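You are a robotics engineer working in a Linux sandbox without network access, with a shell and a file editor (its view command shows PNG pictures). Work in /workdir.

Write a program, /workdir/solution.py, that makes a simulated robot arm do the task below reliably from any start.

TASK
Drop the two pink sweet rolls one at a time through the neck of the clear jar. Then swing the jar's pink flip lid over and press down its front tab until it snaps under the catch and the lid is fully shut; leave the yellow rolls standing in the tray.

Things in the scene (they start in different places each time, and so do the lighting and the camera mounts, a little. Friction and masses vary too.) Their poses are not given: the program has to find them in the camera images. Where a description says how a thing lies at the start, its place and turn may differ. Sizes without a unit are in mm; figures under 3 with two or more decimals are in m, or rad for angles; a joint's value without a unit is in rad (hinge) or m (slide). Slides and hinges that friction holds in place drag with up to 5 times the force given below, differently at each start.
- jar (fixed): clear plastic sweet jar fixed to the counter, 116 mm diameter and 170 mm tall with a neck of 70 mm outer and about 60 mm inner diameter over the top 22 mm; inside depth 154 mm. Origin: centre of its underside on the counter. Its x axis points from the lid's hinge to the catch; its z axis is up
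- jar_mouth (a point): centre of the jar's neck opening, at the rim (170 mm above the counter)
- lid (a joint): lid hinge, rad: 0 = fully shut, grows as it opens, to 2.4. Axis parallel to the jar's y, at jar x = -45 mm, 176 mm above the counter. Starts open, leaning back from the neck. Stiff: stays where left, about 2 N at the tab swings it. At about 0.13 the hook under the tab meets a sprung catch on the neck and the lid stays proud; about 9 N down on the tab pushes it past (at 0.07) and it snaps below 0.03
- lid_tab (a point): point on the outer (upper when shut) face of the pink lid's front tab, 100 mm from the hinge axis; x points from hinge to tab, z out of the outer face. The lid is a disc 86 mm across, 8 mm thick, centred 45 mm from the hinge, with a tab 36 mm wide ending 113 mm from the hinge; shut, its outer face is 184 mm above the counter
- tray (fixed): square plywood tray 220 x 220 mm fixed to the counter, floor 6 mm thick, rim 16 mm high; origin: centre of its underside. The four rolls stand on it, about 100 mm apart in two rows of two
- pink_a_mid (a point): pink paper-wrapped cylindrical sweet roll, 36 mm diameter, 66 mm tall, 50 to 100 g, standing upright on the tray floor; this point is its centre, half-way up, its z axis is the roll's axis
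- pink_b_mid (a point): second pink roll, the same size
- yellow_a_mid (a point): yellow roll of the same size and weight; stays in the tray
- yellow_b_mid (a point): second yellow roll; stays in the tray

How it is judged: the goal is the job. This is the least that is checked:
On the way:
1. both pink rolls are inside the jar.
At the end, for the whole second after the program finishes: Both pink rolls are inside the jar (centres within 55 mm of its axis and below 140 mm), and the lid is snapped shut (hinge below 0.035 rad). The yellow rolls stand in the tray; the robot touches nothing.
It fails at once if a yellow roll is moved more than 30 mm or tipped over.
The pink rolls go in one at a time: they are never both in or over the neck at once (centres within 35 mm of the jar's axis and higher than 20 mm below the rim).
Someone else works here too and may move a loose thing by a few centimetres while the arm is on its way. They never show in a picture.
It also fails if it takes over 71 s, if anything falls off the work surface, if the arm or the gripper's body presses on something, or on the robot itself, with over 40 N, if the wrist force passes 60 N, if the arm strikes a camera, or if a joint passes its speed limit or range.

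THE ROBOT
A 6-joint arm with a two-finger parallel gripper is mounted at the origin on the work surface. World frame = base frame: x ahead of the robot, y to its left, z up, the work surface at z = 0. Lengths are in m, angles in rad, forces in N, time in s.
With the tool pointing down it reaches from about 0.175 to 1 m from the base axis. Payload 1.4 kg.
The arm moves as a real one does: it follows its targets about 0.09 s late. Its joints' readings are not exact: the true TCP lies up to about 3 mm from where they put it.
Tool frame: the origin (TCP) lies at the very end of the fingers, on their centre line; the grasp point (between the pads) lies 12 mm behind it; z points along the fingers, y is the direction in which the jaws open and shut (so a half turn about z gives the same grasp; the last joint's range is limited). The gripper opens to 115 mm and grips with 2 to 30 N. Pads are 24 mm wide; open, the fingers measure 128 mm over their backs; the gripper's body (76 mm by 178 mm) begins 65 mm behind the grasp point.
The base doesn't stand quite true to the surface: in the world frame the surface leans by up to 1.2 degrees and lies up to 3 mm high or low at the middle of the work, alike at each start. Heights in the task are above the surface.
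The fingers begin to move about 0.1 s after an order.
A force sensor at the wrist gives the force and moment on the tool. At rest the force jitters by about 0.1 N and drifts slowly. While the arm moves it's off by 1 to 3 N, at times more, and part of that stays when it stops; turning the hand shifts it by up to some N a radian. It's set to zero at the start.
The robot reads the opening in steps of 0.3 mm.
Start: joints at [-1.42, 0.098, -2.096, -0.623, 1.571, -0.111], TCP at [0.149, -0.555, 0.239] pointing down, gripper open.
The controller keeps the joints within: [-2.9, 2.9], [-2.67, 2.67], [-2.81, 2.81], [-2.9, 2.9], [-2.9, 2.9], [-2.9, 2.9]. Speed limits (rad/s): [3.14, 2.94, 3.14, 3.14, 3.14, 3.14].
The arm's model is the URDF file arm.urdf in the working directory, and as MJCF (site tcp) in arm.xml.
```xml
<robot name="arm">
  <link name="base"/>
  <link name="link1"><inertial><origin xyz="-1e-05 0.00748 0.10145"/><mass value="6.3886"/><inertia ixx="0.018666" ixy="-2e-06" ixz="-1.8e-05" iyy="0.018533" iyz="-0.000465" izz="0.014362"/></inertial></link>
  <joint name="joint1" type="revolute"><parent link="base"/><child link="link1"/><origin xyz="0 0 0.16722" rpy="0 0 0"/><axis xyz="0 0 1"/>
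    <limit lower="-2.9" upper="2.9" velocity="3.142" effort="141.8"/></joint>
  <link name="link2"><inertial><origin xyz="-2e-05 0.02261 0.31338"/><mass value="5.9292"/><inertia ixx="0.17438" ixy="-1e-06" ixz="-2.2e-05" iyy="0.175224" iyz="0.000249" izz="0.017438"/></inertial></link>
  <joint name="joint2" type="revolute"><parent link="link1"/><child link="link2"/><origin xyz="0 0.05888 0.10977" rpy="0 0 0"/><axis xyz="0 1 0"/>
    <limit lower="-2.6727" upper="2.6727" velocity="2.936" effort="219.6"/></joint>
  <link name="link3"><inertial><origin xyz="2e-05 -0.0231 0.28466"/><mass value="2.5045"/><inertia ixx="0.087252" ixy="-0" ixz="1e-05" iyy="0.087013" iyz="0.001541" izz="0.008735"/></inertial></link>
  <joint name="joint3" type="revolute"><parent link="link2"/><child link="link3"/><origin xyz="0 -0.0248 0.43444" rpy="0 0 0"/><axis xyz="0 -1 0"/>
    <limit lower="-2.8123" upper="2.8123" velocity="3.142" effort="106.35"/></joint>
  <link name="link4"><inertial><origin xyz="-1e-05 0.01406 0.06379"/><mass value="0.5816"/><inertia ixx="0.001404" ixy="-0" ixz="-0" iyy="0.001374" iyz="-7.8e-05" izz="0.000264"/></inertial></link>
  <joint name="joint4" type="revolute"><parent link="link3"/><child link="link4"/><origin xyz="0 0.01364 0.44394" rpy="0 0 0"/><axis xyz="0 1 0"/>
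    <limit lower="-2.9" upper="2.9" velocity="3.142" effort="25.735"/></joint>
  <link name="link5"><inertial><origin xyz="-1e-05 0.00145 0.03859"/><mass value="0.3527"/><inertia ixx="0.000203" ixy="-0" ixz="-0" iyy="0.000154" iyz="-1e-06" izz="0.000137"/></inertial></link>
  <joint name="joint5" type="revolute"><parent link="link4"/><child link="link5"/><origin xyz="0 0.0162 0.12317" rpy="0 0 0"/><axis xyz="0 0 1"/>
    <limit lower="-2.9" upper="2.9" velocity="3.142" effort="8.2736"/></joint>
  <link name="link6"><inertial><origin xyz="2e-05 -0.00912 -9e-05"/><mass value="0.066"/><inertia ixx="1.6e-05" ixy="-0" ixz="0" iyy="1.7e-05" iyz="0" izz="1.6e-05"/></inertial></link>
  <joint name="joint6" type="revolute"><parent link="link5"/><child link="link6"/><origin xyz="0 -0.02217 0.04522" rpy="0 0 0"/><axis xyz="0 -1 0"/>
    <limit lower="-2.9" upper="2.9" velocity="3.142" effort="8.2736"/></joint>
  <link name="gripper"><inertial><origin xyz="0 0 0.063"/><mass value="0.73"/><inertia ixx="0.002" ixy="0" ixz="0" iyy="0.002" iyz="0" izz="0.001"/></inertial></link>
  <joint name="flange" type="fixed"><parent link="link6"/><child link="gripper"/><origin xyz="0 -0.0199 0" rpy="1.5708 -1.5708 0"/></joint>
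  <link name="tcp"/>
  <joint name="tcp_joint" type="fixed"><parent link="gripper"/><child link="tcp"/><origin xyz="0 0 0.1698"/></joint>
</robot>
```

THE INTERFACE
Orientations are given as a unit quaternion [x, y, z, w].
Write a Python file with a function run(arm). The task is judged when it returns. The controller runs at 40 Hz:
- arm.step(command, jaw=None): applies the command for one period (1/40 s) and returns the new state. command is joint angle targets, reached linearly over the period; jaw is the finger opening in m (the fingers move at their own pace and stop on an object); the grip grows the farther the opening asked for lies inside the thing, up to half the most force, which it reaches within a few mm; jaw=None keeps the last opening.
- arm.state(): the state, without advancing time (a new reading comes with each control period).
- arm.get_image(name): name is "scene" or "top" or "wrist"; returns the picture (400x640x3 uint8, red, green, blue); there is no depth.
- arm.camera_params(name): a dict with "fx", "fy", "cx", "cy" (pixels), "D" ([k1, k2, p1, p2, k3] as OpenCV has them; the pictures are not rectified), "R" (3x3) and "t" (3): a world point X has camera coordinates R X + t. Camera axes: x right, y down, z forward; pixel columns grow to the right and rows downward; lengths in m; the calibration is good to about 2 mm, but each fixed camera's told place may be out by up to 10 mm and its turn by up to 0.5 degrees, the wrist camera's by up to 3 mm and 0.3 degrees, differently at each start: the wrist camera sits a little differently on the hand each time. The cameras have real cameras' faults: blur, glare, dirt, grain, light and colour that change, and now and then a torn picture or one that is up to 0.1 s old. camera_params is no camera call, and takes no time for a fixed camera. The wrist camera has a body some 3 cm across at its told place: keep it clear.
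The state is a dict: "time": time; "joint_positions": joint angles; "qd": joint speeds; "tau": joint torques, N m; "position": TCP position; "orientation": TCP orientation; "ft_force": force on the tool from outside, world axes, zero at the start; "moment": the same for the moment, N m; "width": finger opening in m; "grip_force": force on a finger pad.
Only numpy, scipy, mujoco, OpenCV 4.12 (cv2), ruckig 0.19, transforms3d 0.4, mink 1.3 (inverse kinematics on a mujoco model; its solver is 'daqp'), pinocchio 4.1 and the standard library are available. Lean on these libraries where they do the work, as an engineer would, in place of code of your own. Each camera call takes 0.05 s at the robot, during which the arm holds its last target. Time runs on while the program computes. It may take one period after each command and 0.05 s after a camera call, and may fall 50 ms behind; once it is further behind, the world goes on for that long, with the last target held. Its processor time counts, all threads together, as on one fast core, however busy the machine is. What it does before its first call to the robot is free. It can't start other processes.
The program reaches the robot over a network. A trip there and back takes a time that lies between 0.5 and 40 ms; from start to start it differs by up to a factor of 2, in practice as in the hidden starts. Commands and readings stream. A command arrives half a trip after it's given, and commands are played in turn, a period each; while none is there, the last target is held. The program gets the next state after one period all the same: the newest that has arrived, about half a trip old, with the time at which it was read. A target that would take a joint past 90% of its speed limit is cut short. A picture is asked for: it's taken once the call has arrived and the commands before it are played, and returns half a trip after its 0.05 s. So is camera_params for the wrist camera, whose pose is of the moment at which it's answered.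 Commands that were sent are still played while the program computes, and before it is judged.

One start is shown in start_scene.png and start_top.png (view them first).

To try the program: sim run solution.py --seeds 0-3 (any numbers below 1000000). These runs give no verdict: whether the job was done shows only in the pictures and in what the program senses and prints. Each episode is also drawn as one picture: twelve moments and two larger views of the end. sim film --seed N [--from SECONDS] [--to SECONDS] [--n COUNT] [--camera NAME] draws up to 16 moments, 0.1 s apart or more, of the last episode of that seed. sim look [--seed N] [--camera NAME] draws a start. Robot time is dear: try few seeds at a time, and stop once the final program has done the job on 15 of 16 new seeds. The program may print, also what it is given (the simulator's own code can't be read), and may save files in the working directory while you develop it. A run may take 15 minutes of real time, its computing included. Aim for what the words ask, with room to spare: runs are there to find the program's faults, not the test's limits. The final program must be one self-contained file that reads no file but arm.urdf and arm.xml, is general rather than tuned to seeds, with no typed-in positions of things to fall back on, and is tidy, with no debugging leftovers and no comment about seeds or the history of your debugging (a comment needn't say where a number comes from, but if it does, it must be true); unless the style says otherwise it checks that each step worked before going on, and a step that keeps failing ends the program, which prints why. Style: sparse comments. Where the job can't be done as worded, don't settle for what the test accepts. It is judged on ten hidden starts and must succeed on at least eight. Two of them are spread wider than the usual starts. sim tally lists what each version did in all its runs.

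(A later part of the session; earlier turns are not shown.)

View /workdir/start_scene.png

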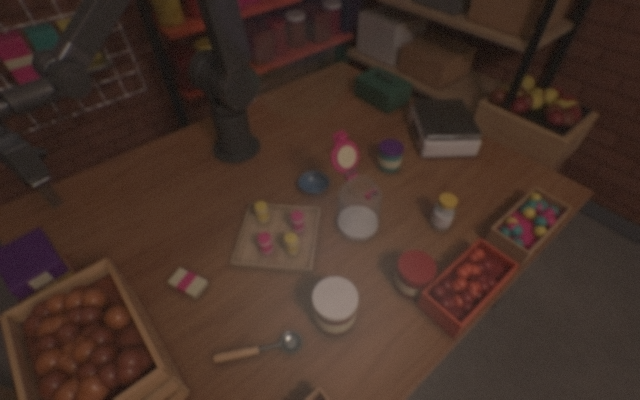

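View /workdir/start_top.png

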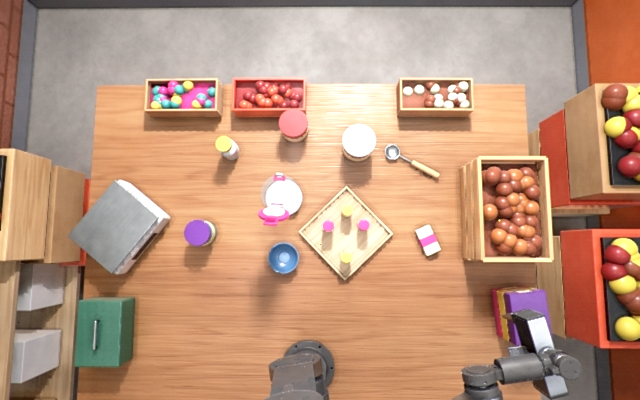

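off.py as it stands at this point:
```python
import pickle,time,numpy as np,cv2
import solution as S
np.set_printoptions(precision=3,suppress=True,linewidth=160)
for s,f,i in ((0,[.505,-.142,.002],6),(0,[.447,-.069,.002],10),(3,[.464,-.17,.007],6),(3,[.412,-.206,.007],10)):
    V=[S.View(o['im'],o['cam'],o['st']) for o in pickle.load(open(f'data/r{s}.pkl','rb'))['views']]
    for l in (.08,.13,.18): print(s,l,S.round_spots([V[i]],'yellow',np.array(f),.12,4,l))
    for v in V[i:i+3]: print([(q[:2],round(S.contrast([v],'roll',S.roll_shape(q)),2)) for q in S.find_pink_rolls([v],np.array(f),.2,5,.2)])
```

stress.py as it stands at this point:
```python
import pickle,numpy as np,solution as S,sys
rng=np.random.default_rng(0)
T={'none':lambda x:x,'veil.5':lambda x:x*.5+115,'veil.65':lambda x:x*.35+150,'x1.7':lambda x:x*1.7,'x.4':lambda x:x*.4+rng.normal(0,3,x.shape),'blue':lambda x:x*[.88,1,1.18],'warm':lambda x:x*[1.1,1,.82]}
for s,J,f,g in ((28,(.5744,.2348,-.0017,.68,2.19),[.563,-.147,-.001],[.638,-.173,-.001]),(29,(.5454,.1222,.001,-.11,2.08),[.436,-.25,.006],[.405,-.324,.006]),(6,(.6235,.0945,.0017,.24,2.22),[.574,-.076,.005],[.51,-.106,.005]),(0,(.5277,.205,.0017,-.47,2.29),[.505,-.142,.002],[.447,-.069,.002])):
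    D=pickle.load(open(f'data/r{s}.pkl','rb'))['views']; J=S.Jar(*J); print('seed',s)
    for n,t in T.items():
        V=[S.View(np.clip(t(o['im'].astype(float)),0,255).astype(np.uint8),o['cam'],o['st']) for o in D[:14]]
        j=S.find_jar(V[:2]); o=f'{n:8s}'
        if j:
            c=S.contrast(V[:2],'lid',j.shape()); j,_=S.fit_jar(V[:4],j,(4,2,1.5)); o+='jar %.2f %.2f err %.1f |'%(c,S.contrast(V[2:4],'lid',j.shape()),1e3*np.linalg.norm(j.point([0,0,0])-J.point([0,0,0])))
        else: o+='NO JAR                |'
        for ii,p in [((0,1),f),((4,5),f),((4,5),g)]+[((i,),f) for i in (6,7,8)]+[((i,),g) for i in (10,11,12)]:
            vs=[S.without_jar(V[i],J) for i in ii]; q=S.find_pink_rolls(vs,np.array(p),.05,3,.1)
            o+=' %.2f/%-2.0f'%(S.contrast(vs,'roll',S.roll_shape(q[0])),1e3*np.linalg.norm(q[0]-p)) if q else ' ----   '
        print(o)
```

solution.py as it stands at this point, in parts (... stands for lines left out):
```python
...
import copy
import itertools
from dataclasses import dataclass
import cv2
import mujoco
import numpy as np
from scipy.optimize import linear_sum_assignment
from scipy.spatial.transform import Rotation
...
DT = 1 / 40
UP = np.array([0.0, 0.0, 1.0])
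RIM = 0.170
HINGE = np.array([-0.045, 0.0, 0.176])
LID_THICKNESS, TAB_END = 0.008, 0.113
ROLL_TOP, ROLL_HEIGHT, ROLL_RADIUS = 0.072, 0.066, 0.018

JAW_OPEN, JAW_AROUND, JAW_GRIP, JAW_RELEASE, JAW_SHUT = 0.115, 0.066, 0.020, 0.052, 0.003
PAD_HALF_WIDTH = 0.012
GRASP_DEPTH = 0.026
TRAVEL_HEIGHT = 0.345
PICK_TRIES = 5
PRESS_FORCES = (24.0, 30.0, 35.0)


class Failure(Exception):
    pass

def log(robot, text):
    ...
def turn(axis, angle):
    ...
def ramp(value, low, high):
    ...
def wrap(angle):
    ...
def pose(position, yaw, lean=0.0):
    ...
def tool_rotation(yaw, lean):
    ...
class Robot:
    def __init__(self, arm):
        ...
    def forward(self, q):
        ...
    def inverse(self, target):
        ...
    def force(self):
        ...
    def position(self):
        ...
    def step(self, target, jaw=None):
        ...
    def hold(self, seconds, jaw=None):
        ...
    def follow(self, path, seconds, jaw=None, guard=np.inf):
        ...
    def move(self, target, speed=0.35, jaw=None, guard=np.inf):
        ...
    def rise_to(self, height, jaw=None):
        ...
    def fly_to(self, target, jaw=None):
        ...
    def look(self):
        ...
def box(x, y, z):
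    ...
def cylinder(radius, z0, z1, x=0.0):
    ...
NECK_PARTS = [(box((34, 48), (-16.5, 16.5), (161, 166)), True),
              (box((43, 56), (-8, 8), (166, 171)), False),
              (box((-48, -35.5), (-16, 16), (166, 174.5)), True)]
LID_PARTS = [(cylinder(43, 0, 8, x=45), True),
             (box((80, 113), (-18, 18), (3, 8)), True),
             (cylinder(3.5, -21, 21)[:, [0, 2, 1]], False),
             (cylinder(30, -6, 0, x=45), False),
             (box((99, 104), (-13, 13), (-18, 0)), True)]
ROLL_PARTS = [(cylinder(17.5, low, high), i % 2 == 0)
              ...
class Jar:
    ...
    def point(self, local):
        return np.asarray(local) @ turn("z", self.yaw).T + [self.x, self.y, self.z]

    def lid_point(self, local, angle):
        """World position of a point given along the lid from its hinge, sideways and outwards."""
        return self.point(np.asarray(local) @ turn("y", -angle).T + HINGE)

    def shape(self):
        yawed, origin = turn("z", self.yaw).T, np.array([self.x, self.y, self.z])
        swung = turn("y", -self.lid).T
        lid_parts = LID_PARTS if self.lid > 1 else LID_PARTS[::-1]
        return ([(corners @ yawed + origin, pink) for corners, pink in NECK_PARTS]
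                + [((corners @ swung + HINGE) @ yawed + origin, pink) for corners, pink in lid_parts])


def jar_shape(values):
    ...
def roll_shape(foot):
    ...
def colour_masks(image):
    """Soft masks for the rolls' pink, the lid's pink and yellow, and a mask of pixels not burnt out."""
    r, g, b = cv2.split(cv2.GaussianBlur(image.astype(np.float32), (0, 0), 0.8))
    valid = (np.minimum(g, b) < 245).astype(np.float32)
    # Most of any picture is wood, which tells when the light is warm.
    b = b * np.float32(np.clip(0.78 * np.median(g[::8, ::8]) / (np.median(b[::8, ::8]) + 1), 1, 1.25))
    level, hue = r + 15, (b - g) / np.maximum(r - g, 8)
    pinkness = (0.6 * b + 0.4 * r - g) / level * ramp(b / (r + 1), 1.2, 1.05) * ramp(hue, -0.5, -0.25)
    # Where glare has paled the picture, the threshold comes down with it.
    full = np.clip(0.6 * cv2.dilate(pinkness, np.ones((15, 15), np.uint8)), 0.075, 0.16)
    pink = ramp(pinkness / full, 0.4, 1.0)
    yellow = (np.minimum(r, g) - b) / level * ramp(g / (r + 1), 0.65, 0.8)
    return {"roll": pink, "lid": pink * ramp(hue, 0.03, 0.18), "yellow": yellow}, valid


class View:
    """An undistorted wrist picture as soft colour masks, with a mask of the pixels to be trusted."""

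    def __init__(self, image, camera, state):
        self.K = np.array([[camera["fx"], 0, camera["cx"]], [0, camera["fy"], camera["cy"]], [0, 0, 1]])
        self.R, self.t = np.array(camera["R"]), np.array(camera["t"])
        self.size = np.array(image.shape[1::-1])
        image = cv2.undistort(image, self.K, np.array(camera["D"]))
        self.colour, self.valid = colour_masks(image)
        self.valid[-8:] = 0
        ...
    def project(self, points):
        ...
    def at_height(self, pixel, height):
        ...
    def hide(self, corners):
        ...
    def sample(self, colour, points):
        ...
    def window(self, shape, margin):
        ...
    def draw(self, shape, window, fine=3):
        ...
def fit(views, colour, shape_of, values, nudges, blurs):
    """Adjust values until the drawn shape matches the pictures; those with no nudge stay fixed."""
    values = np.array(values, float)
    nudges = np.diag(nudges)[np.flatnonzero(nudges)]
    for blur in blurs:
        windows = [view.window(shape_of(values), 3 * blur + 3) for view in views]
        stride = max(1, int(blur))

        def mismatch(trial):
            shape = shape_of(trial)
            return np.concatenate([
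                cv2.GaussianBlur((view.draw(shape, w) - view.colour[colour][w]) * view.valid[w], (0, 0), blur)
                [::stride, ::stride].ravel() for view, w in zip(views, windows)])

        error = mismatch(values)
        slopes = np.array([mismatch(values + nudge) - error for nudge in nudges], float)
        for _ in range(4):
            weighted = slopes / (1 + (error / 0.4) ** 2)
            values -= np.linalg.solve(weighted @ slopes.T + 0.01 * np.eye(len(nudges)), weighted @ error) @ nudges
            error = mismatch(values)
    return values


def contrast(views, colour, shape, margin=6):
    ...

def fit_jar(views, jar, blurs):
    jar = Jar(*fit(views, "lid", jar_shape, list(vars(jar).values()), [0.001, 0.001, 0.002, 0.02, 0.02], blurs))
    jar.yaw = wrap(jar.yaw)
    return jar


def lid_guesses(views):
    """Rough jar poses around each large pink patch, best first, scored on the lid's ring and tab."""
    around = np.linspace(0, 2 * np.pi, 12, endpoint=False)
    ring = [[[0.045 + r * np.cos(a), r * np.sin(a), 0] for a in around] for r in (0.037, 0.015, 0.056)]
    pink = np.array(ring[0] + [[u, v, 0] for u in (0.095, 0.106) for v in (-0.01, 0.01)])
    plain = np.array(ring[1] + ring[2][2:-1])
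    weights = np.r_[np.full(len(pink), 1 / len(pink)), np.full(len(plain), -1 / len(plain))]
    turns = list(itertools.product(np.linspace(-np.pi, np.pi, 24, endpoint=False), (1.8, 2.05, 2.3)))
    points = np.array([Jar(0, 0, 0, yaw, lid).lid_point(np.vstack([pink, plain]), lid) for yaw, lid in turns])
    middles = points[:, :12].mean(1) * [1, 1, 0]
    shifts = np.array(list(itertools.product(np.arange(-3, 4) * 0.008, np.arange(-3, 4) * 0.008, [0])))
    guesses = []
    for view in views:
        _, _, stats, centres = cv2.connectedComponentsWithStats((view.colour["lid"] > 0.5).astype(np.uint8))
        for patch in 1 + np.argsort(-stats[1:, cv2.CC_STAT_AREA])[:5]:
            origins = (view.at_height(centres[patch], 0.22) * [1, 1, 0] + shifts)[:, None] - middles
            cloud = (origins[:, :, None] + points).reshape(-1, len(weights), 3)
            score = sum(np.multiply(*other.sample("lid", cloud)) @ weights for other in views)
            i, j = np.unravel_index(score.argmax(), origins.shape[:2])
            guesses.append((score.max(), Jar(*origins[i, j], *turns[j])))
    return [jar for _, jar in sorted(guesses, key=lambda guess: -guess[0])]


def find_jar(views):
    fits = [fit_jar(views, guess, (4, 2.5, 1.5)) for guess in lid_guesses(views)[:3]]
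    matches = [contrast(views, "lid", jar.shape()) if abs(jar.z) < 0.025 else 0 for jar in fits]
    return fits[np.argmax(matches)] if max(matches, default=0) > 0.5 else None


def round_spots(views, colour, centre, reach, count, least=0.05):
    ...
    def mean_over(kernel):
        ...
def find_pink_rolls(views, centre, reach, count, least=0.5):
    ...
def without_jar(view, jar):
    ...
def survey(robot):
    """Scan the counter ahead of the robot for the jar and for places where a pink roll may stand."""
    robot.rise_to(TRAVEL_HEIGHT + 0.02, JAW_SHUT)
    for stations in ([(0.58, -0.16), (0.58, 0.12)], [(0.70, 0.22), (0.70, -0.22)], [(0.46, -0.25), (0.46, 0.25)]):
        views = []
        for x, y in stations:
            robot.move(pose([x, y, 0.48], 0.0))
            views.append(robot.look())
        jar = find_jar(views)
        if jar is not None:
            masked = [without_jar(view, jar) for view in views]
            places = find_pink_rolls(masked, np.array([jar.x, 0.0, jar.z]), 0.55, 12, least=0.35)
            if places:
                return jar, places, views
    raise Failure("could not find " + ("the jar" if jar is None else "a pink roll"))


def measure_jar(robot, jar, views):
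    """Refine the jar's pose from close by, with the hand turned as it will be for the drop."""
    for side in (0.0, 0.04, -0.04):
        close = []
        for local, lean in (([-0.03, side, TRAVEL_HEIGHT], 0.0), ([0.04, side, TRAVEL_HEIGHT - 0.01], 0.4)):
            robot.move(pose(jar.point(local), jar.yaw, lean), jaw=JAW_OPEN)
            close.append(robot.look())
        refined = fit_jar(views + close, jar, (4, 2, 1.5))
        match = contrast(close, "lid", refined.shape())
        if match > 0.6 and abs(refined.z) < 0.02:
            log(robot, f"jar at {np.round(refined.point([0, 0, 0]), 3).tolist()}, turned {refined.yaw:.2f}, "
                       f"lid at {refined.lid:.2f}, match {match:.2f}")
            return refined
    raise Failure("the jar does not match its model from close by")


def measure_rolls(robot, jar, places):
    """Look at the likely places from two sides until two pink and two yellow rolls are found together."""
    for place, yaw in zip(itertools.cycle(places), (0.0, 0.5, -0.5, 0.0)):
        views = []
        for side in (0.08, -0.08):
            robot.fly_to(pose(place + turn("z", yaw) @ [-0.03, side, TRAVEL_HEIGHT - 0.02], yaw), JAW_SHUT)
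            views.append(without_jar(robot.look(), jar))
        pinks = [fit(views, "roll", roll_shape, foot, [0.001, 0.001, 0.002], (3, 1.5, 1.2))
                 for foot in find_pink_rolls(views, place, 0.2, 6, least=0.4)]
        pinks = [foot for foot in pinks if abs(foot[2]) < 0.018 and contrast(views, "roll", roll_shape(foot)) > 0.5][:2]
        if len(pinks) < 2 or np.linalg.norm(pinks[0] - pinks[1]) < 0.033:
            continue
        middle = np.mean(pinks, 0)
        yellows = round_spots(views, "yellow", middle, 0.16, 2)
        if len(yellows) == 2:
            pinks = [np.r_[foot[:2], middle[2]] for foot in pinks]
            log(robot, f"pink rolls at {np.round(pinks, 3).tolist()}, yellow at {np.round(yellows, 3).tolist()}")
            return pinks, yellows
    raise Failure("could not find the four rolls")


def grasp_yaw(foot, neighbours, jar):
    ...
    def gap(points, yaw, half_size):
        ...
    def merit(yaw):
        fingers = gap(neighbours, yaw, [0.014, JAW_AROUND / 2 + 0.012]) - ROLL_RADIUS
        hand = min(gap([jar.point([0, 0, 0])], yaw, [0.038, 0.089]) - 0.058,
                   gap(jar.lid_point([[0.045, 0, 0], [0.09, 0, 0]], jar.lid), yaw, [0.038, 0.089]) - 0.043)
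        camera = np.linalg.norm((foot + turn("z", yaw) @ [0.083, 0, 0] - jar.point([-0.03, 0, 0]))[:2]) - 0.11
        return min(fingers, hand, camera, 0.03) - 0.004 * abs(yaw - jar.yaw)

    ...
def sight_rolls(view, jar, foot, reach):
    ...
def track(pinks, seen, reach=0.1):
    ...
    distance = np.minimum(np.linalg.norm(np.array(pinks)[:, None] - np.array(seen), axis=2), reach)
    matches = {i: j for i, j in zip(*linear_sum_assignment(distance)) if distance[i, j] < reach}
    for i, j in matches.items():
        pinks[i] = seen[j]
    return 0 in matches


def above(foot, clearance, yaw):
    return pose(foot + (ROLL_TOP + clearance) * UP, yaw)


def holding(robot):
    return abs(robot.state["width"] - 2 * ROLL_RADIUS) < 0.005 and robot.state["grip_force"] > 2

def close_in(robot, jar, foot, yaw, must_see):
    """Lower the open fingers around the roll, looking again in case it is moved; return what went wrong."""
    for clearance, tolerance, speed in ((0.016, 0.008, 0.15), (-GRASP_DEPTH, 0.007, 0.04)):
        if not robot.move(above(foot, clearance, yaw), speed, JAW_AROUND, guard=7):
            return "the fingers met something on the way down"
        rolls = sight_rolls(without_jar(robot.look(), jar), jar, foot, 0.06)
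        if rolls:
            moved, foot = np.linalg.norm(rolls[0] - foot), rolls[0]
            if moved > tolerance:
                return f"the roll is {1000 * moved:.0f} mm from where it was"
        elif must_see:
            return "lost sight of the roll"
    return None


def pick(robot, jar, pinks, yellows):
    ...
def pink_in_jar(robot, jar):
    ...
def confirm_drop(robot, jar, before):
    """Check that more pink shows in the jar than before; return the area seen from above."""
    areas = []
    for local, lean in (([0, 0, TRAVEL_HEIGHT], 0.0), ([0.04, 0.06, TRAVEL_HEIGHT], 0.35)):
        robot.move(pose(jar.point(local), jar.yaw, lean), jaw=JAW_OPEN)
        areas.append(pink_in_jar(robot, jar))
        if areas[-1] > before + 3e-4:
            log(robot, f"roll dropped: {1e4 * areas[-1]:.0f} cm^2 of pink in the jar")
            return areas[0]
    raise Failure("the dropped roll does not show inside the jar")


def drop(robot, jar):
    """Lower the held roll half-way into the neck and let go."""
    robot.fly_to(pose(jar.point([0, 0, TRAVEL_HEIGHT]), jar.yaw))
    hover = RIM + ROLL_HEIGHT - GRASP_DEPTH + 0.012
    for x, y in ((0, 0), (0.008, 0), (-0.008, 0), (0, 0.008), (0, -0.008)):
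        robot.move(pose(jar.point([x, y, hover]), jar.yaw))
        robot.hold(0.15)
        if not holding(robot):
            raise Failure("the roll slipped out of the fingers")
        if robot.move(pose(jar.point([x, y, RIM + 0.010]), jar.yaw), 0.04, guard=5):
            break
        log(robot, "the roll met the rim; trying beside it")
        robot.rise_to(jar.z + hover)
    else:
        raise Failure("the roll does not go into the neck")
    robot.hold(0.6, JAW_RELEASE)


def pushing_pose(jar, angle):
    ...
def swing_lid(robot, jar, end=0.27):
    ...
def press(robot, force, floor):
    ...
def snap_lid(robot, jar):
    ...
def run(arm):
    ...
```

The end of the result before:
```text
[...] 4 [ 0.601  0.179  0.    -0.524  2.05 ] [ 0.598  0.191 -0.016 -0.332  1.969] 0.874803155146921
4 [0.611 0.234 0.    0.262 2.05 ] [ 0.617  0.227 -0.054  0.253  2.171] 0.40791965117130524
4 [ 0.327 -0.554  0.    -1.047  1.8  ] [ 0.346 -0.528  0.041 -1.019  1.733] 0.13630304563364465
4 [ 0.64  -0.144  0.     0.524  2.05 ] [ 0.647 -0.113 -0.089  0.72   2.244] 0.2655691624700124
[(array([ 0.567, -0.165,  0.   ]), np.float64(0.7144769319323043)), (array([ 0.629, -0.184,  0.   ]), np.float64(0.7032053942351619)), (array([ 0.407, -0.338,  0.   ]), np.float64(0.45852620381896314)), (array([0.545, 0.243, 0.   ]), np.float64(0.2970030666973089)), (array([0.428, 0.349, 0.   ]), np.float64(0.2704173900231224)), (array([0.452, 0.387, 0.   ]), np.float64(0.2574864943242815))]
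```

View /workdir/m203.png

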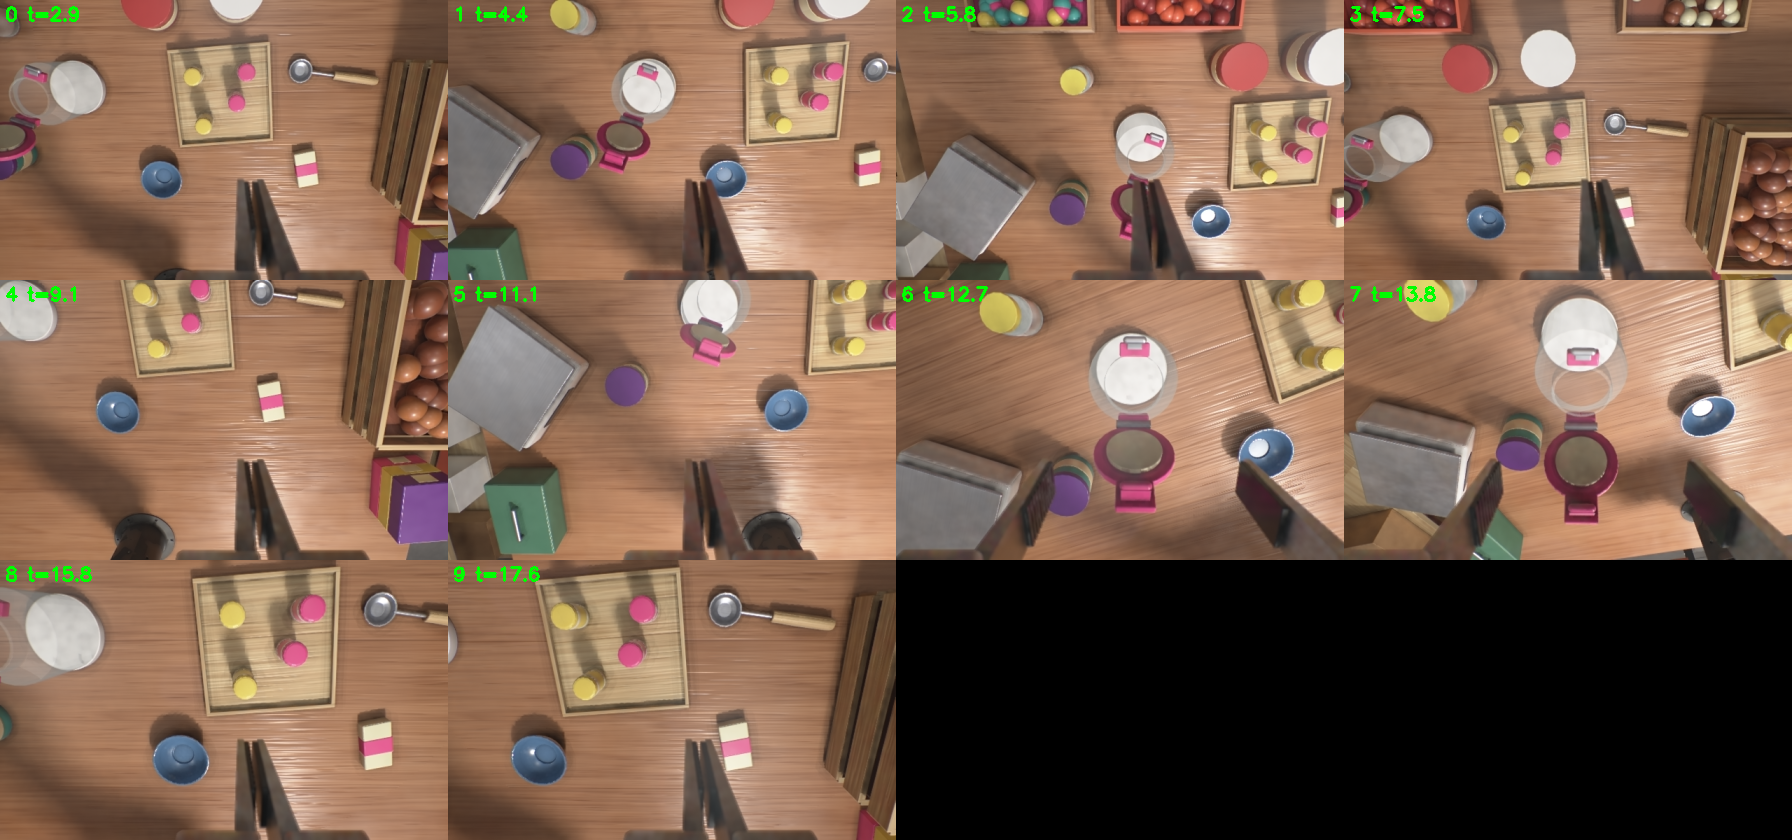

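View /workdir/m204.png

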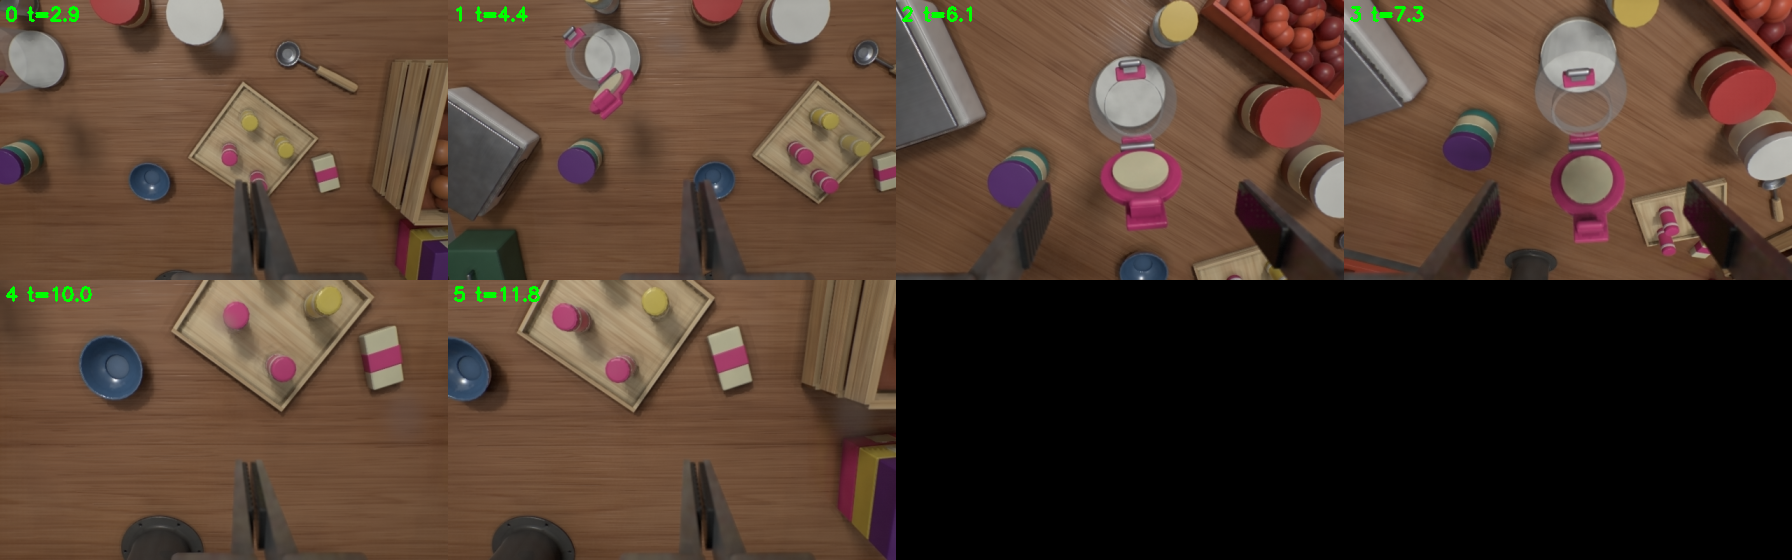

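```bash
cd /workdir; cat > ed.py <<'E'
s=open('solution.py').read()
def rep(a,b,n=1):
    global s
    assert s.count(a)>=1,a
    s=s.replace(a,b)
rep('''    return {"roll": pink, "lid": pink * ramp(hue, 0.03, 0.18), "yellow": yellow}, valid''',
'''    # In shadow the lid turns nearly red, so red is only played down.
    lid = pink * (0.5 * ramp(hue, -0.15, -0.03) + 0.5 * ramp(hue, 0.0, 0.1))
    return {"roll": pink, "lid": lid, "yellow": np.maximum(yellow, np.median(yellow[::8, ::8]))}, valid''')
rep('''    for stations in ([(0.58, -0.16), (0.58, 0.12)], [(0.70, 0.22), (0.70, -0.22)], [(0.46, -0.25), (0.46, 0.25)]):''','''    for stations in SURVEY_PASSES:''')
rep('''PICK_TRIES = 5''','''SURVEY_PASSES = ([(0.58, -0.18), (0.58, 0.03), (0.66, 0.20)],
                 [(0.72, 0.28), (0.74, 0.0), (0.68, -0.25)],
                 [(0.48, -0.25), (0.48, 0.0), (0.50, 0.28)])
PICK_TRIES = 5''')
rep("[-0.03, side, TRAVEL_HEIGHT - 0.02], yaw)","[0.03, side, TRAVEL_HEIGHT - 0.01], yaw)")
rep("fit_jar(views + close, jar, (4, 2, 1.5))","fit_jar(views + close, jar, (6, 4, 3, 2, 1.5))")
rep("fit_jar(views, guess, (4, 2.5, 1.5))","fit_jar(views, guess, (4, 3, 2, 1.5))")
rep("(1.8, 2.05, 2.3)","(1.7, 1.9, 2.1, 2.3)")
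rep('''    def shape(self):''','''    @property
    def hand_lean(self):
        """Lean for grasping and dropping that keeps the gripper's body off a nearly upright lid."""
        return float(np.clip(1.9 - self.lid, 0, 0.3))

    def shape(self):''')
rep('''def above(foot, clearance, yaw):
    return pose(foot + (ROLL_TOP + clearance) * UP, yaw)''','''def above(foot, clearance, yaw, lean=0.0):
    return pose(foot + (ROLL_TOP + clearance) * UP, yaw, lean)''')
rep("above(foot, clearance, yaw), speed","above(foot, clearance, yaw, jar.hand_lean), speed")
rep("pose(jar.point([0, 0, TRAVEL_HEIGHT]), jar.yaw))\n    hover","pose(jar.point([0, 0, TRAVEL_HEIGHT]), *turned))\n    hover")
rep('''and let go."""
''','''and let go."""
    turned = jar.yaw, jar.hand_lean
''')
rep("[x, y, hover]), jar.yaw)","[x, y, hover]), *turned)")
rep("[x, y, RIM + 0.010]), jar.yaw)","[x, y, RIM + 0.010]), *turned)")
rep("    robot.hold(0.6, JAW_RELEASE)\n","    robot.hold(0.6, JAW_RELEASE)\n    robot.rise_to(jar.z + TRAVEL_HEIGHT, JAW_OPEN)\n")
rep('''        robot.move(pose(jar.point(local), jar.yaw, lean), jaw=JAW_OPEN)
        areas''','''        robot.move(pose(jar.point(local), jar.yaw, lean))
        areas''')
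rep("(([0, 0, TRAVEL_HEIGHT], 0.0), ([0.04, 0.06","(([0, 0, TRAVEL_HEIGHT], jar.hand_lean), ([0.04, 0.06")
rep('''        camera = np.linalg.norm((foot + turn("z", yaw) @ [0.083, 0, 0] - jar.point([-0.03, 0, 0]))[:2]) - 0.11
''','''        eye = foot + tool_rotation(yaw, jar.hand_lean) @ [0.083, 0, -0.15]
        camera = np.linalg.norm((eye - jar.point([-0.03, 0, 0]))[:2]) - 0.11
''')
open('solution.py','w').write(s)
E
python ed.py; python - <<'E'
import pickle,numpy as np,solution as S
np.set_printoptions(precision=3,suppress=True,linewidth=160)
A=lambda j:np.array(list(vars(j).values()))
for s,c in ((203,6),(204,2),(0,2),(28,2),(29,2),(6,2),(47,2),(3,2)):
    D=pickle.load(open(f'data/r{s}.pkl','rb'))['views']; V=[S.View(o['im'],o['cam'],o['st']) for o in D[:10]]
    if s==203: print(D[6]['im'][265,292],D[6]['im'][290,340],D[7]['im'][260,298],D[7]['im'][260,382],D[1]['im'][196,220],'red',D[2]['im'][95,490])
    j=S.find_jar(V[:2]); k=S.fit_jar(V[:2]+V[c:c+2],j,(6,4,3,2,1.5)); k2=S.fit_jar(V[c:c+2],k,(2,1.5,1.5))
    print(s,A(j),'%.2f'%S.contrast(V[:2],'lid',j.shape()),A(k),'%.2f'%S.contrast(V[c:c+2],'lid',k.shape()),A(k2),'%.2f'%S.contrast(V[c:c+2],'lid',k2.shape()))
E
sed -i 's/j,_=S.fit_jar(V\[:4\],j,(4,2,1.5))/j=S.fit_jar(V[:4],j,(6,4,3,2,1.5))/' stress.py; python stress.py | cut -c1-32 | paste - - - - - - - - | cut -c1-300; python off.py | grep 0.13
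```

```text
[117  59  77] [115  58  75] [90 35 50] [104  40  58] [110  38  60] red [212 103 101]
seed 28	none    jar 0.84 0.86 err 0.3 | 	veil.5  jar 0.84 0.84 err 0.2 | 	veil.65 jar 0.76 0.70 err 0.2 | 	x1.7    jar 0.84 0.85 err 0.4 | 	x.4     jar 0.84 0.85 err 0.3 | 	blue    jar 0.80 0.81 err 1.0 | 	warm    jar 0.83 0.84 err 0.1 | 
seed 29	none    jar 0.79 0.82 err 0.6 | 	veil.5  jar 0.80 0.87 err 0.2 | 	veil.65 jar 0.79 0.87 err 0.1 | 	x1.7    jar 0.75 0.80 err 0.7 | 	x.4     jar 0.80 0.84 err 0.6 | 	blue    jar 0.78 0.80 err 1.0 | 	warm    jar 0.78 0.79 err 0.9 | 
seed 6	none    jar 0.80 0.85 err 0.3 | 	veil.5  jar 0.81 0.87 err 0.3 | 	veil.65 jar 0.79 0.80 err 0.4 | 	x1.7    jar 0.80 0.84 err 0.7 | 	x.4     jar 0.81 0.85 err 0.3 | 	blue    jar 0.79 0.81 err 0.7 | 	warm    jar 0.79 0.83 err 0.9 | 
seed 0	none    jar 0.81 0.86 err 0.1 | 	veil.5  jar 0.81 0.87 err 0.1 | 	veil.65 jar 0.78 0.86 err 0.2 | 	x1.7    jar 0.58 0.53 err 7.9 | 	x.4     jar 0.81 0.87 err 0.1 | 	blue    jar 0.77 0.80 err 1.6 | 	warm    jar 0.80 0.86 err 0.1 | 
0 0.08 [array([ 0.418, -0.13 ,  0.002]), array([ 0.535, -0.061,  0.002]), array([ 0.448, -0.136,  0.002])]
0 0.13 [array([ 0.418, -0.13 ,  0.002])]
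0 0.08 [array([ 0.531, -0.051,  0.002]), array([ 0.423, -0.135,  0.002])]
0 0.13 [array([ 0.531, -0.051,  0.002]), array([ 0.423, -0.135,  0.002])]
3 0.13 [array([ 0.536, -0.2  ,  0.007]), array([ 0.479, -0.278,  0.007])]
3 0.13 [array([ 0.481, -0.272,  0.007]), array([ 0.529, -0.2  ,  0.007])]
Traceback (most recent call last):
  File "<stdin>", line 7, in <module>
  File "/workdir/solution.py", line 314, in fit_jar
    jar = Jar(*fit(views, "lid", jar_shape, list(vars(jar).values()), [0.001, 0.001, 0.002, 0.02, 0.02], blurs))
                                                 ~~~~^^^^^
TypeError: vars() argument must have __dict__ attribute
```

```bash
cd /workdir; python - <<'E'
import pickle,numpy as np,cv2,solution as S
D=pickle.load(open('data/r203.pkl','rb'))['views']; J=S.Jar(.597,.195,-.001,-.32,1.94); T=[]
for i in (0,1,2,6):
    o=D[i]; v=S.View(o['im'],o['cam'],o['st']); w=np.s_[0:400,0:640]
    T.append(np.hstack([o['im'][...,::-1],(np.dstack([v.draw(J.shape(),w),v.colour['lid'],v.colour['roll']])*255).astype(np.uint8)]))
    print(o['st']['position'],o['st']['qd'],-v.R.T@v.t)
cv2.imwrite('m.png',np.vstack(T))
E
```

View /workdir/m.png

```text
[ 0.57957908 -0.16012626  0.48020616] [ 0.00036866  0.00089826  0.00402667 -0.00136682  0.0004903  -0.00091557] [ 0.66234939 -0.14682813  0.63017272]
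[0.57991751 0.11933834 0.47995067] [-0.00034648 -0.00055686  0.0016749  -0.00191716 -0.00098975 -0.00106072] [0.66276647 0.13256794 0.62988237]
[0.69878006 0.2199199  0.48217988] [-2.19250702e-03 -6.83081534e-04  8.96123966e-03  2.15776665e-05
  8.55798202e-05 -9.54662597e-04] [0.78116583 0.23316736 0.63236753]
[0.56971676 0.20096981 0.33078951] [ 0.00036874  0.01042156 -0.00168108 -0.00129293 -0.00235463 -0.00109221] [0.65178872 0.18642704 0.48102557]
```

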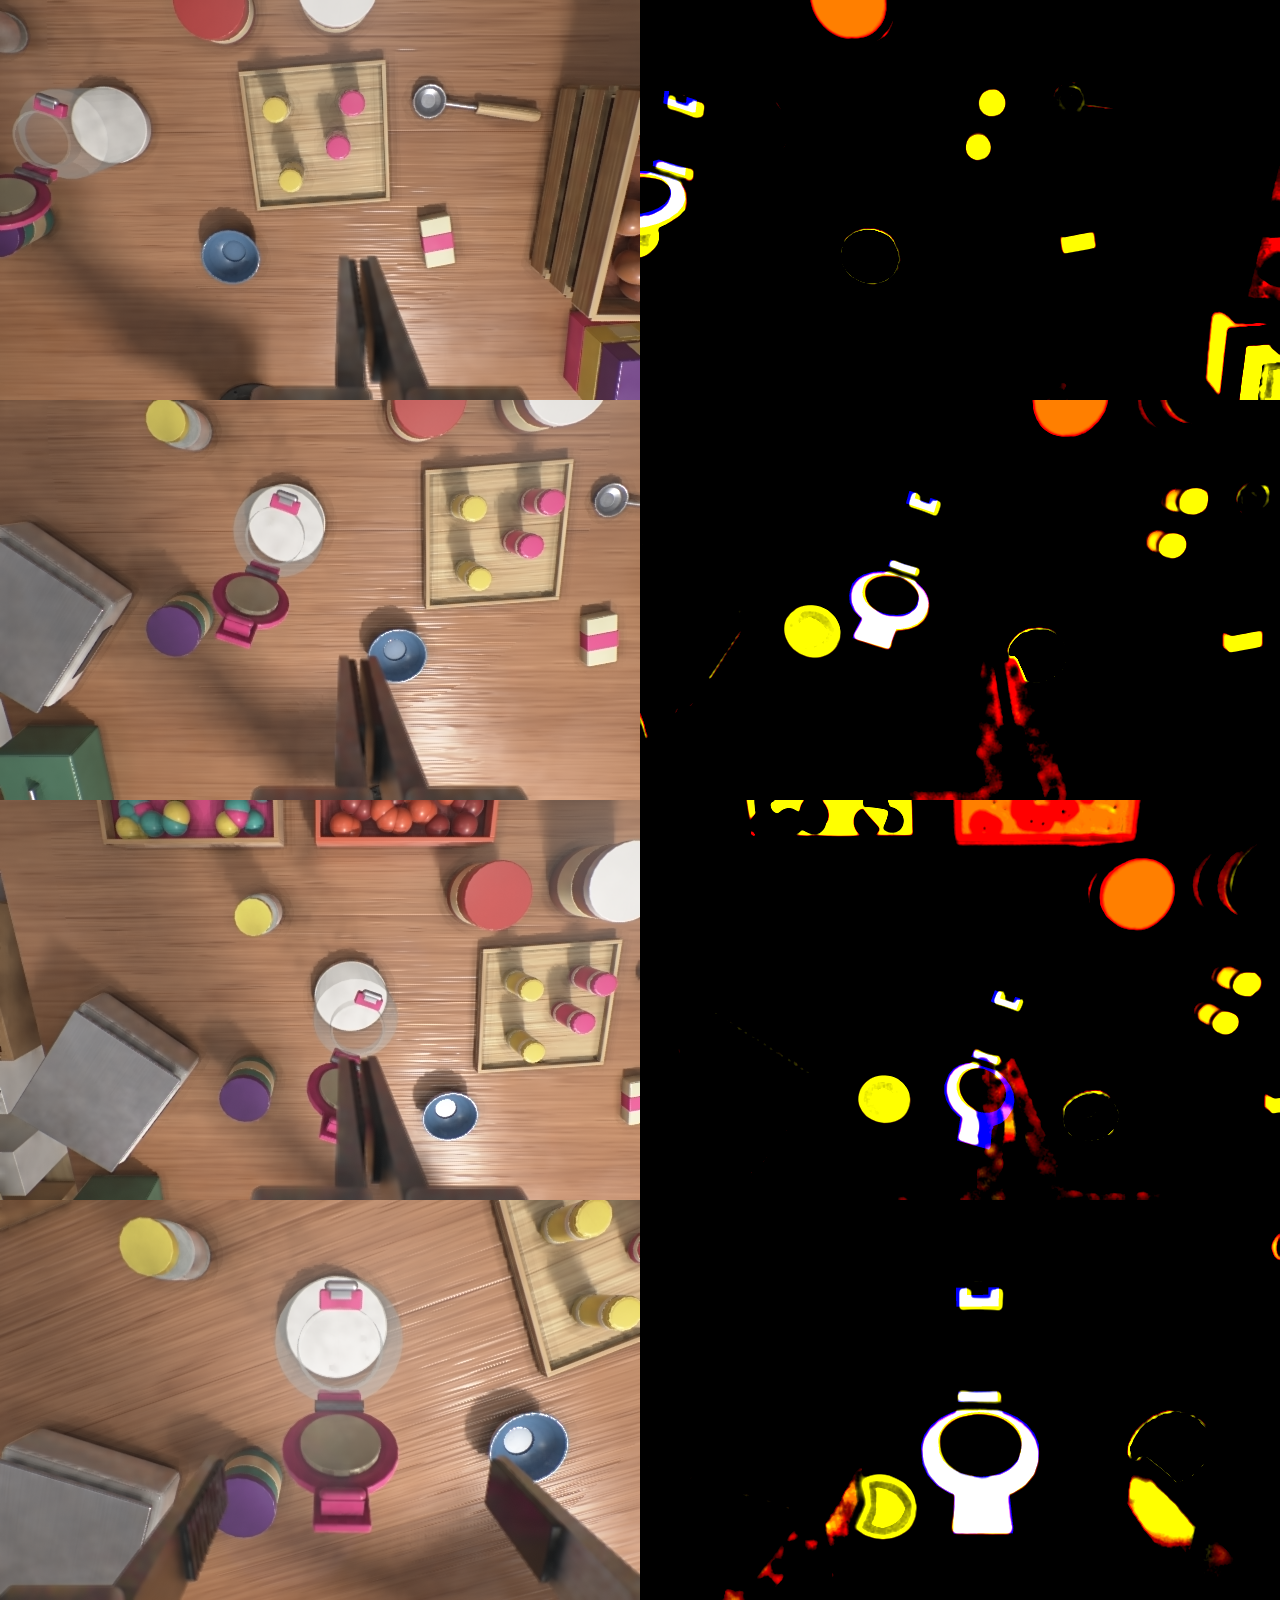

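```bash
cd /workdir; cat > ed.py <<'E'
s=open('solution.py').read()
def rep(a,b):
    global s
    assert s.count(a)>=1,a
    s=s.replace(a,b)
def sub(a,b,new):
    global s
    i=s.index(a); j=s.index(b,i); s=s[:i]+new+s[j:]
sub("    # In shadow the lid","\n\n\nclass View",'''    yellow = np.maximum(yellow, np.median(yellow[::8, ::8]))
    return {"roll": pink, "lid": pink * ramp(hue, 0.03, 0.18), "yellow": yellow}, valid''')
rep(" * ramp(b / (r + 1), 1.2, 1.05) * ramp(hue, -0.5"," * ramp(hue, -0.5")
rep("pink = ramp(pinkness / full, 0.4, 1.0)","pink = ramp(pinkness / full, 0.4, 1.0) * ramp(b / (r + 1), 1.17, 1.05)")
sub("        error = mismatch(values)\n        slopes","    return values",'''        steps = nudges * max(1, blur / 1.5)
        slopes = np.array([mismatch(values + step) - mismatch(values - step) for step in steps], float) / 2
        for _ in range(4):
            error = mismatch(values)
            weighted = slopes / (1 + (error / (0.2 * blur + 0.1)) ** 2)
            values -= np.linalg.solve(weighted @ slopes.T + 0.01 * np.eye(len(steps)), weighted @ error) @ steps
''')
sub("def lid_guesses","    middles",'''def lid_guesses(views):
    """Rough jar poses around each large pink patch, best first, scored on the lid's ring, its tab and the catch."""
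    around = np.linspace(0, 2 * np.pi, 12, endpoint=False)
    ring = [[[0.045 + r * np.cos(a), r * np.sin(a), 0.002] for a in around] for r in (0.038, 0.015, 0.058)]
    pink = np.array(ring[0] + [[u, v, 0.004] for u in (0.095, 0.106) for v in (-0.01, 0.01)])
    plain = np.array(ring[1] + ring[2][2:-1] + [[0.125, v, 0.004] for v in (-0.01, 0.01)])
    catch = box((37, 44), (-12, 12), (165,))
    weights = np.r_[[1 / len(pink)] * len(pink), [-1 / len(plain)] * len(plain), [0.3 / len(catch)] * len(catch)]
    turns = list(itertools.product(np.linspace(-np.pi, np.pi, 36, endpoint=False), (1.7, 1.9, 2.1, 2.3)))
    jars = [Jar(0, 0, 0, *angles) for angles in turns]
    points = np.array([np.vstack([jar.lid_point(np.vstack([pink, plain]), jar.lid), jar.point(catch)]) for jar in jars])
''')
rep("fit_jar(views, guess, (4, 3, 2, 1.5))","fit_jar(views, guess, (6, 4, 3, 2, 1.5))")
rep("lid_guesses(views)[:3]","lid_guesses(views)[:4]")
open('solution.py','w').write(s)
E
python ed.py; cat > conv.py <<'E'
import pickle,numpy as np,solution as S,time
np.set_printoptions(precision=3,suppress=True,linewidth=200)
A=lambda j:np.array(list(vars(j).values())); rng=np.random.default_rng(1)
for s,c in ((203,6),(204,2),(0,2),(28,2),(29,2),(6,2),(47,2),(3,2)):
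    D=pickle.load(open(f'data/r{s}.pkl','rb'))['views']; V=[S.View(o['im'],o['cam'],o['st']) for o in D[:10]]
    t=time.process_time(); j=S.find_jar(V[:2]); t=time.process_time()-t; k=S.fit_jar(V[:2]+V[c:c+2],j,(6,4,3,2,1.5)); k2=S.fit_jar(V[c:c+2],k,(2,1.5,1.5))
    print(s,'%.2fs'%t,A(j),'%.2f'%S.contrast(V[:2],'lid',j.shape()),A(k),'%.2f'%S.contrast(V[c:c+2],'lid',k.shape()),A(k2),'%.2f'%S.contrast(V[c:c+2],'lid',k2.shape()))
    e=[]
    for _ in range(8):
        g=S.Jar(*(A(k)+rng.uniform(-1,1,5)*[.015,.015,.005,.15,.3])); e.append(1e3*np.linalg.norm(A(S.fit_jar(V[:2],g,(6,4,3,2,1.5)))[:2]-A(k)[:2]))
    print('    perturbed',np.round(e,1),'single views',[(lambda j:j and round(1e3*np.linalg.norm(A(j)[:2]-A(k)[:2])))(S.find_jar([v])) for v in V[:c+2]])
E
OMP_NUM_THREADS=1 OPENBLAS_NUM_THREADS=1 python conv.py;  python stress.py
```

```text
203 0.63s [ 0.593  0.192 -0.002 -0.352  1.926] 0.78 [ 0.594  0.194 -0.003 -0.345  1.923] 0.83 [ 0.594  0.194 -0.002 -0.344  1.918] 0.83
    perturbed [1.4 1.4 1.4 1.4 1.4 1.4 1.3 1.6] single views [None, 1, None, None, None, 5, 0, 2]
204 0.52s [ 0.658  0.27  -0.006  0.694  1.884] 0.89 [ 0.659  0.267 -0.001  0.701  1.867] 0.83 [ 0.66   0.267 -0.001  0.699  1.859] 0.84
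    perturbed [ 3.1  3.1 12.8  3.1  2.4  3.1  3.1  3.2] single views [None, 3, 1, 0]
0 0.59s [ 0.525  0.203  0.003 -0.477  2.202] 0.81 [ 0.527  0.205  0.001 -0.473  2.269] 0.86 [ 0.527  0.205  0.001 -0.472  2.262] 0.87
    perturbed [2.3 2.3 2.3 2.3 2.3 2.3 2.3 2.3] single views [None, 2, 0, 1]
28 0.56s [ 0.574  0.234 -0.003  0.666  2.182] 0.84 [ 0.574  0.234 -0.002  0.674  2.181] 0.86 [ 0.574  0.235 -0.002  0.675  2.17 ] 0.86
    perturbed [0.2 0.2 0.1 0.3 0.3 0.2 7.7 0.2] single views [2, 1, 0, 0]
29 0.65s [ 0.545  0.121  0.003 -0.114  2.073] 0.79 [ 0.545  0.122  0.001 -0.116  2.071] 0.84 [ 0.545  0.122  0.001 -0.116  2.063] 0.84
    perturbed [1.2 1.2 1.2 1.2 1.1 1.2 1.2 1.2] single views [4, 1, 0, 2]
6 0.56s [0.623 0.094 0.002 0.241 2.202] 0.80 [0.623 0.094 0.001 0.24  2.207] 0.86 [0.623 0.094 0.001 0.239 2.216] 0.87
    perturbed [0.5 0.5 0.5 0.5 0.5 0.5 0.5 0.8] single views [7, 1, 0, 2]
47 0.64s [ 0.537  0.089 -0.002 -0.97   2.259] 0.85 [ 0.538  0.091 -0.001 -0.969  2.227] 0.83 [ 0.538  0.091 -0.001 -0.969  2.226] 0.84
    perturbed [2.3 2.3 2.2 2.3 2.4 2.3 2.3 2.3] single views [3, 3, 1, 7]
3 0.61s [0.603 0.045 0.002 0.303 2.031] 0.79 [0.603 0.045 0.001 0.301 2.035] 0.80 [0.603 0.045 0.001 0.3   2.042] 0.80
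    perturbed [0.3 0.3 0.4 0.3 0.3 0.3 0.3 1. ] single views [5, 1, 1, 1]
seed 28
none    jar 0.84 0.86 err 0.6 | 0.72/2  0.77/0  0.79/1  0.83/1  0.87/2  0.85/1  0.83/2  0.84/2  0.85/2 
veil.5  jar 0.84 0.84 err 0.7 | 0.60/2  0.76/0  0.72/1  0.82/1  0.79/2  0.74/1  0.76/2  0.29/5  0.27/5 
veil.65 jar 0.76 0.70 err 1.5 | 0.44/2  0.69/0  0.45/1  0.75/1  0.65/2  0.59/1  0.71/2  0.14/7  ----   
x1.7    jar 0.84 0.85 err 0.5 | 0.33/6  0.76/1  ----    0.84/1  0.86/2  0.85/2  0.82/2  0.84/2  0.85/2 
x.4     jar 0.83 0.85 err 0.7 | 0.70/2  0.76/0  0.78/1  0.83/1  0.84/2  0.82/1  0.81/2  0.73/2  0.75/2 
blue    jar 0.80 0.80 err 0.3 | 0.67/3  0.76/1  0.65/1  0.82/1  0.85/2  0.83/2  0.82/2  0.34/5  0.80/2 
warm    jar 0.72 0.69 err 1.6 | 0.69/2  0.77/0  0.79/1  0.83/1  0.86/2  0.83/1  0.83/2  0.82/2  0.85/2 
seed 29
none    jar 0.79 0.84 err 0.6 | 0.74/5  0.81/0  0.79/1  0.85/2  0.85/3  0.85/4  0.83/1  0.85/1  0.83/1 
veil.5  jar 0.80 0.88 err 0.7 | 0.71/5  0.74/1  0.76/1  0.79/2  0.81/3  0.82/3  0.77/1  0.78/0  0.79/1 
veil.65 jar 0.79 0.87 err 0.8 | 0.68/5  0.73/1  0.74/1  0.76/2  0.75/3  0.78/3  0.74/1  0.71/0  0.72/1 
x1.7    jar 0.75 0.80 err 0.5 | 0.72/5  0.75/1  0.77/1  0.84/2  0.86/3  0.85/3  0.69/3  0.84/1  0.83/1 
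x.4     jar 0.80 0.85 err 0.6 | 0.73/5  0.79/0  0.78/1  0.84/2  0.84/3  0.83/3  0.82/1  0.83/1  0.82/1 
blue    jar 0.78 0.80 err 0.1 | 0.74/5  0.82/0  0.79/1  0.85/2  0.87/3  0.85/4  0.83/1  0.85/1  0.84/1 
warm    jar 0.79 0.82 err 0.7 | 0.74/5  0.81/0  0.79/1  0.85/2  0.86/3  0.85/4  0.83/1  0.85/1  0.84/1 
seed 6
none    jar 0.80 0.86 err 0.8 | 0.75/1  0.77/0  0.77/0  0.78/1  0.78/2  0.66/2  0.79/1  0.84/2  0.83/2 
veil.5  jar 0.81 0.87 err 1.0 | 0.69/1  0.75/0  0.70/0  0.74/1  0.71/2  0.64/2  0.73/1  0.72/1  0.73/2 
veil.65 jar 0.78 0.81 err 1.4 | 0.64/1  0.73/0  0.64/0  0.67/1  0.66/1  0.59/1  0.66/1  0.65/1  0.56/2 
x1.7    jar 0.80 0.86 err 0.6 | 0.73/1  0.76/0  0.75/1  0.78/2  0.75/2  0.68/2  0.67/4  0.83/2  0.81/2 
x.4     jar 0.81 0.86 err 0.9 | 0.74/1  0.77/0  0.74/0  0.77/1  0.76/2  0.66/2  0.76/1  0.81/2  0.81/2 
blue    jar 0.79 0.81 err 0.8 | 0.77/1  0.78/1  0.77/0  0.74/1  0.77/2  0.68/2  0.77/1  0.86/2  0.85/2 
warm    jar 0.79 0.84 err 0.9 | 0.76/1  0.78/0  0.78/0  0.78/1  0.78/2  0.66/2  0.80/1  0.85/2  0.84/2 
seed 0
none    jar 0.81 0.86 err 1.0 | 0.74/2  0.85/0  0.77/0  0.80/1  0.85/0  0.86/0  0.82/3  0.86/3  0.86/3 
veil.5  jar 0.80 0.87 err 1.1 | 0.70/2  0.84/0  0.75/0  0.77/1  0.79/0  0.81/0  0.79/3  0.83/3  0.84/3 
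veil.65 jar 0.78 0.85 err 1.1 | 0.69/2  0.83/0  0.74/1  0.74/1  0.72/1  0.75/0  0.76/3  0.79/3  0.81/3 
x1.7    jar 0.60 0.68 err 0.7 | 0.44/9  0.62/1  0.39/3  0.42/7  0.38/7  0.59/2  ----    0.48/4  0.77/3 
x.4     jar 0.81 0.87 err 1.1 | 0.73/2  0.85/0  0.76/0  0.80/1  0.83/0  0.85/0  0.81/3  0.85/3  0.85/3 
blue    jar 0.74 0.72 err 5.2 | 0.46/4  0.50/2  0.36/4  0.42/1  0.28/11 0.59/0  0.35/5  0.76/3  0.85/4 
warm    jar 0.80 0.87 err 1.1 | 0.76/2  0.85/1  0.79/1  0.81/1  0.85/0  0.85/0  0.83/3  0.86/3  0.86/3
```

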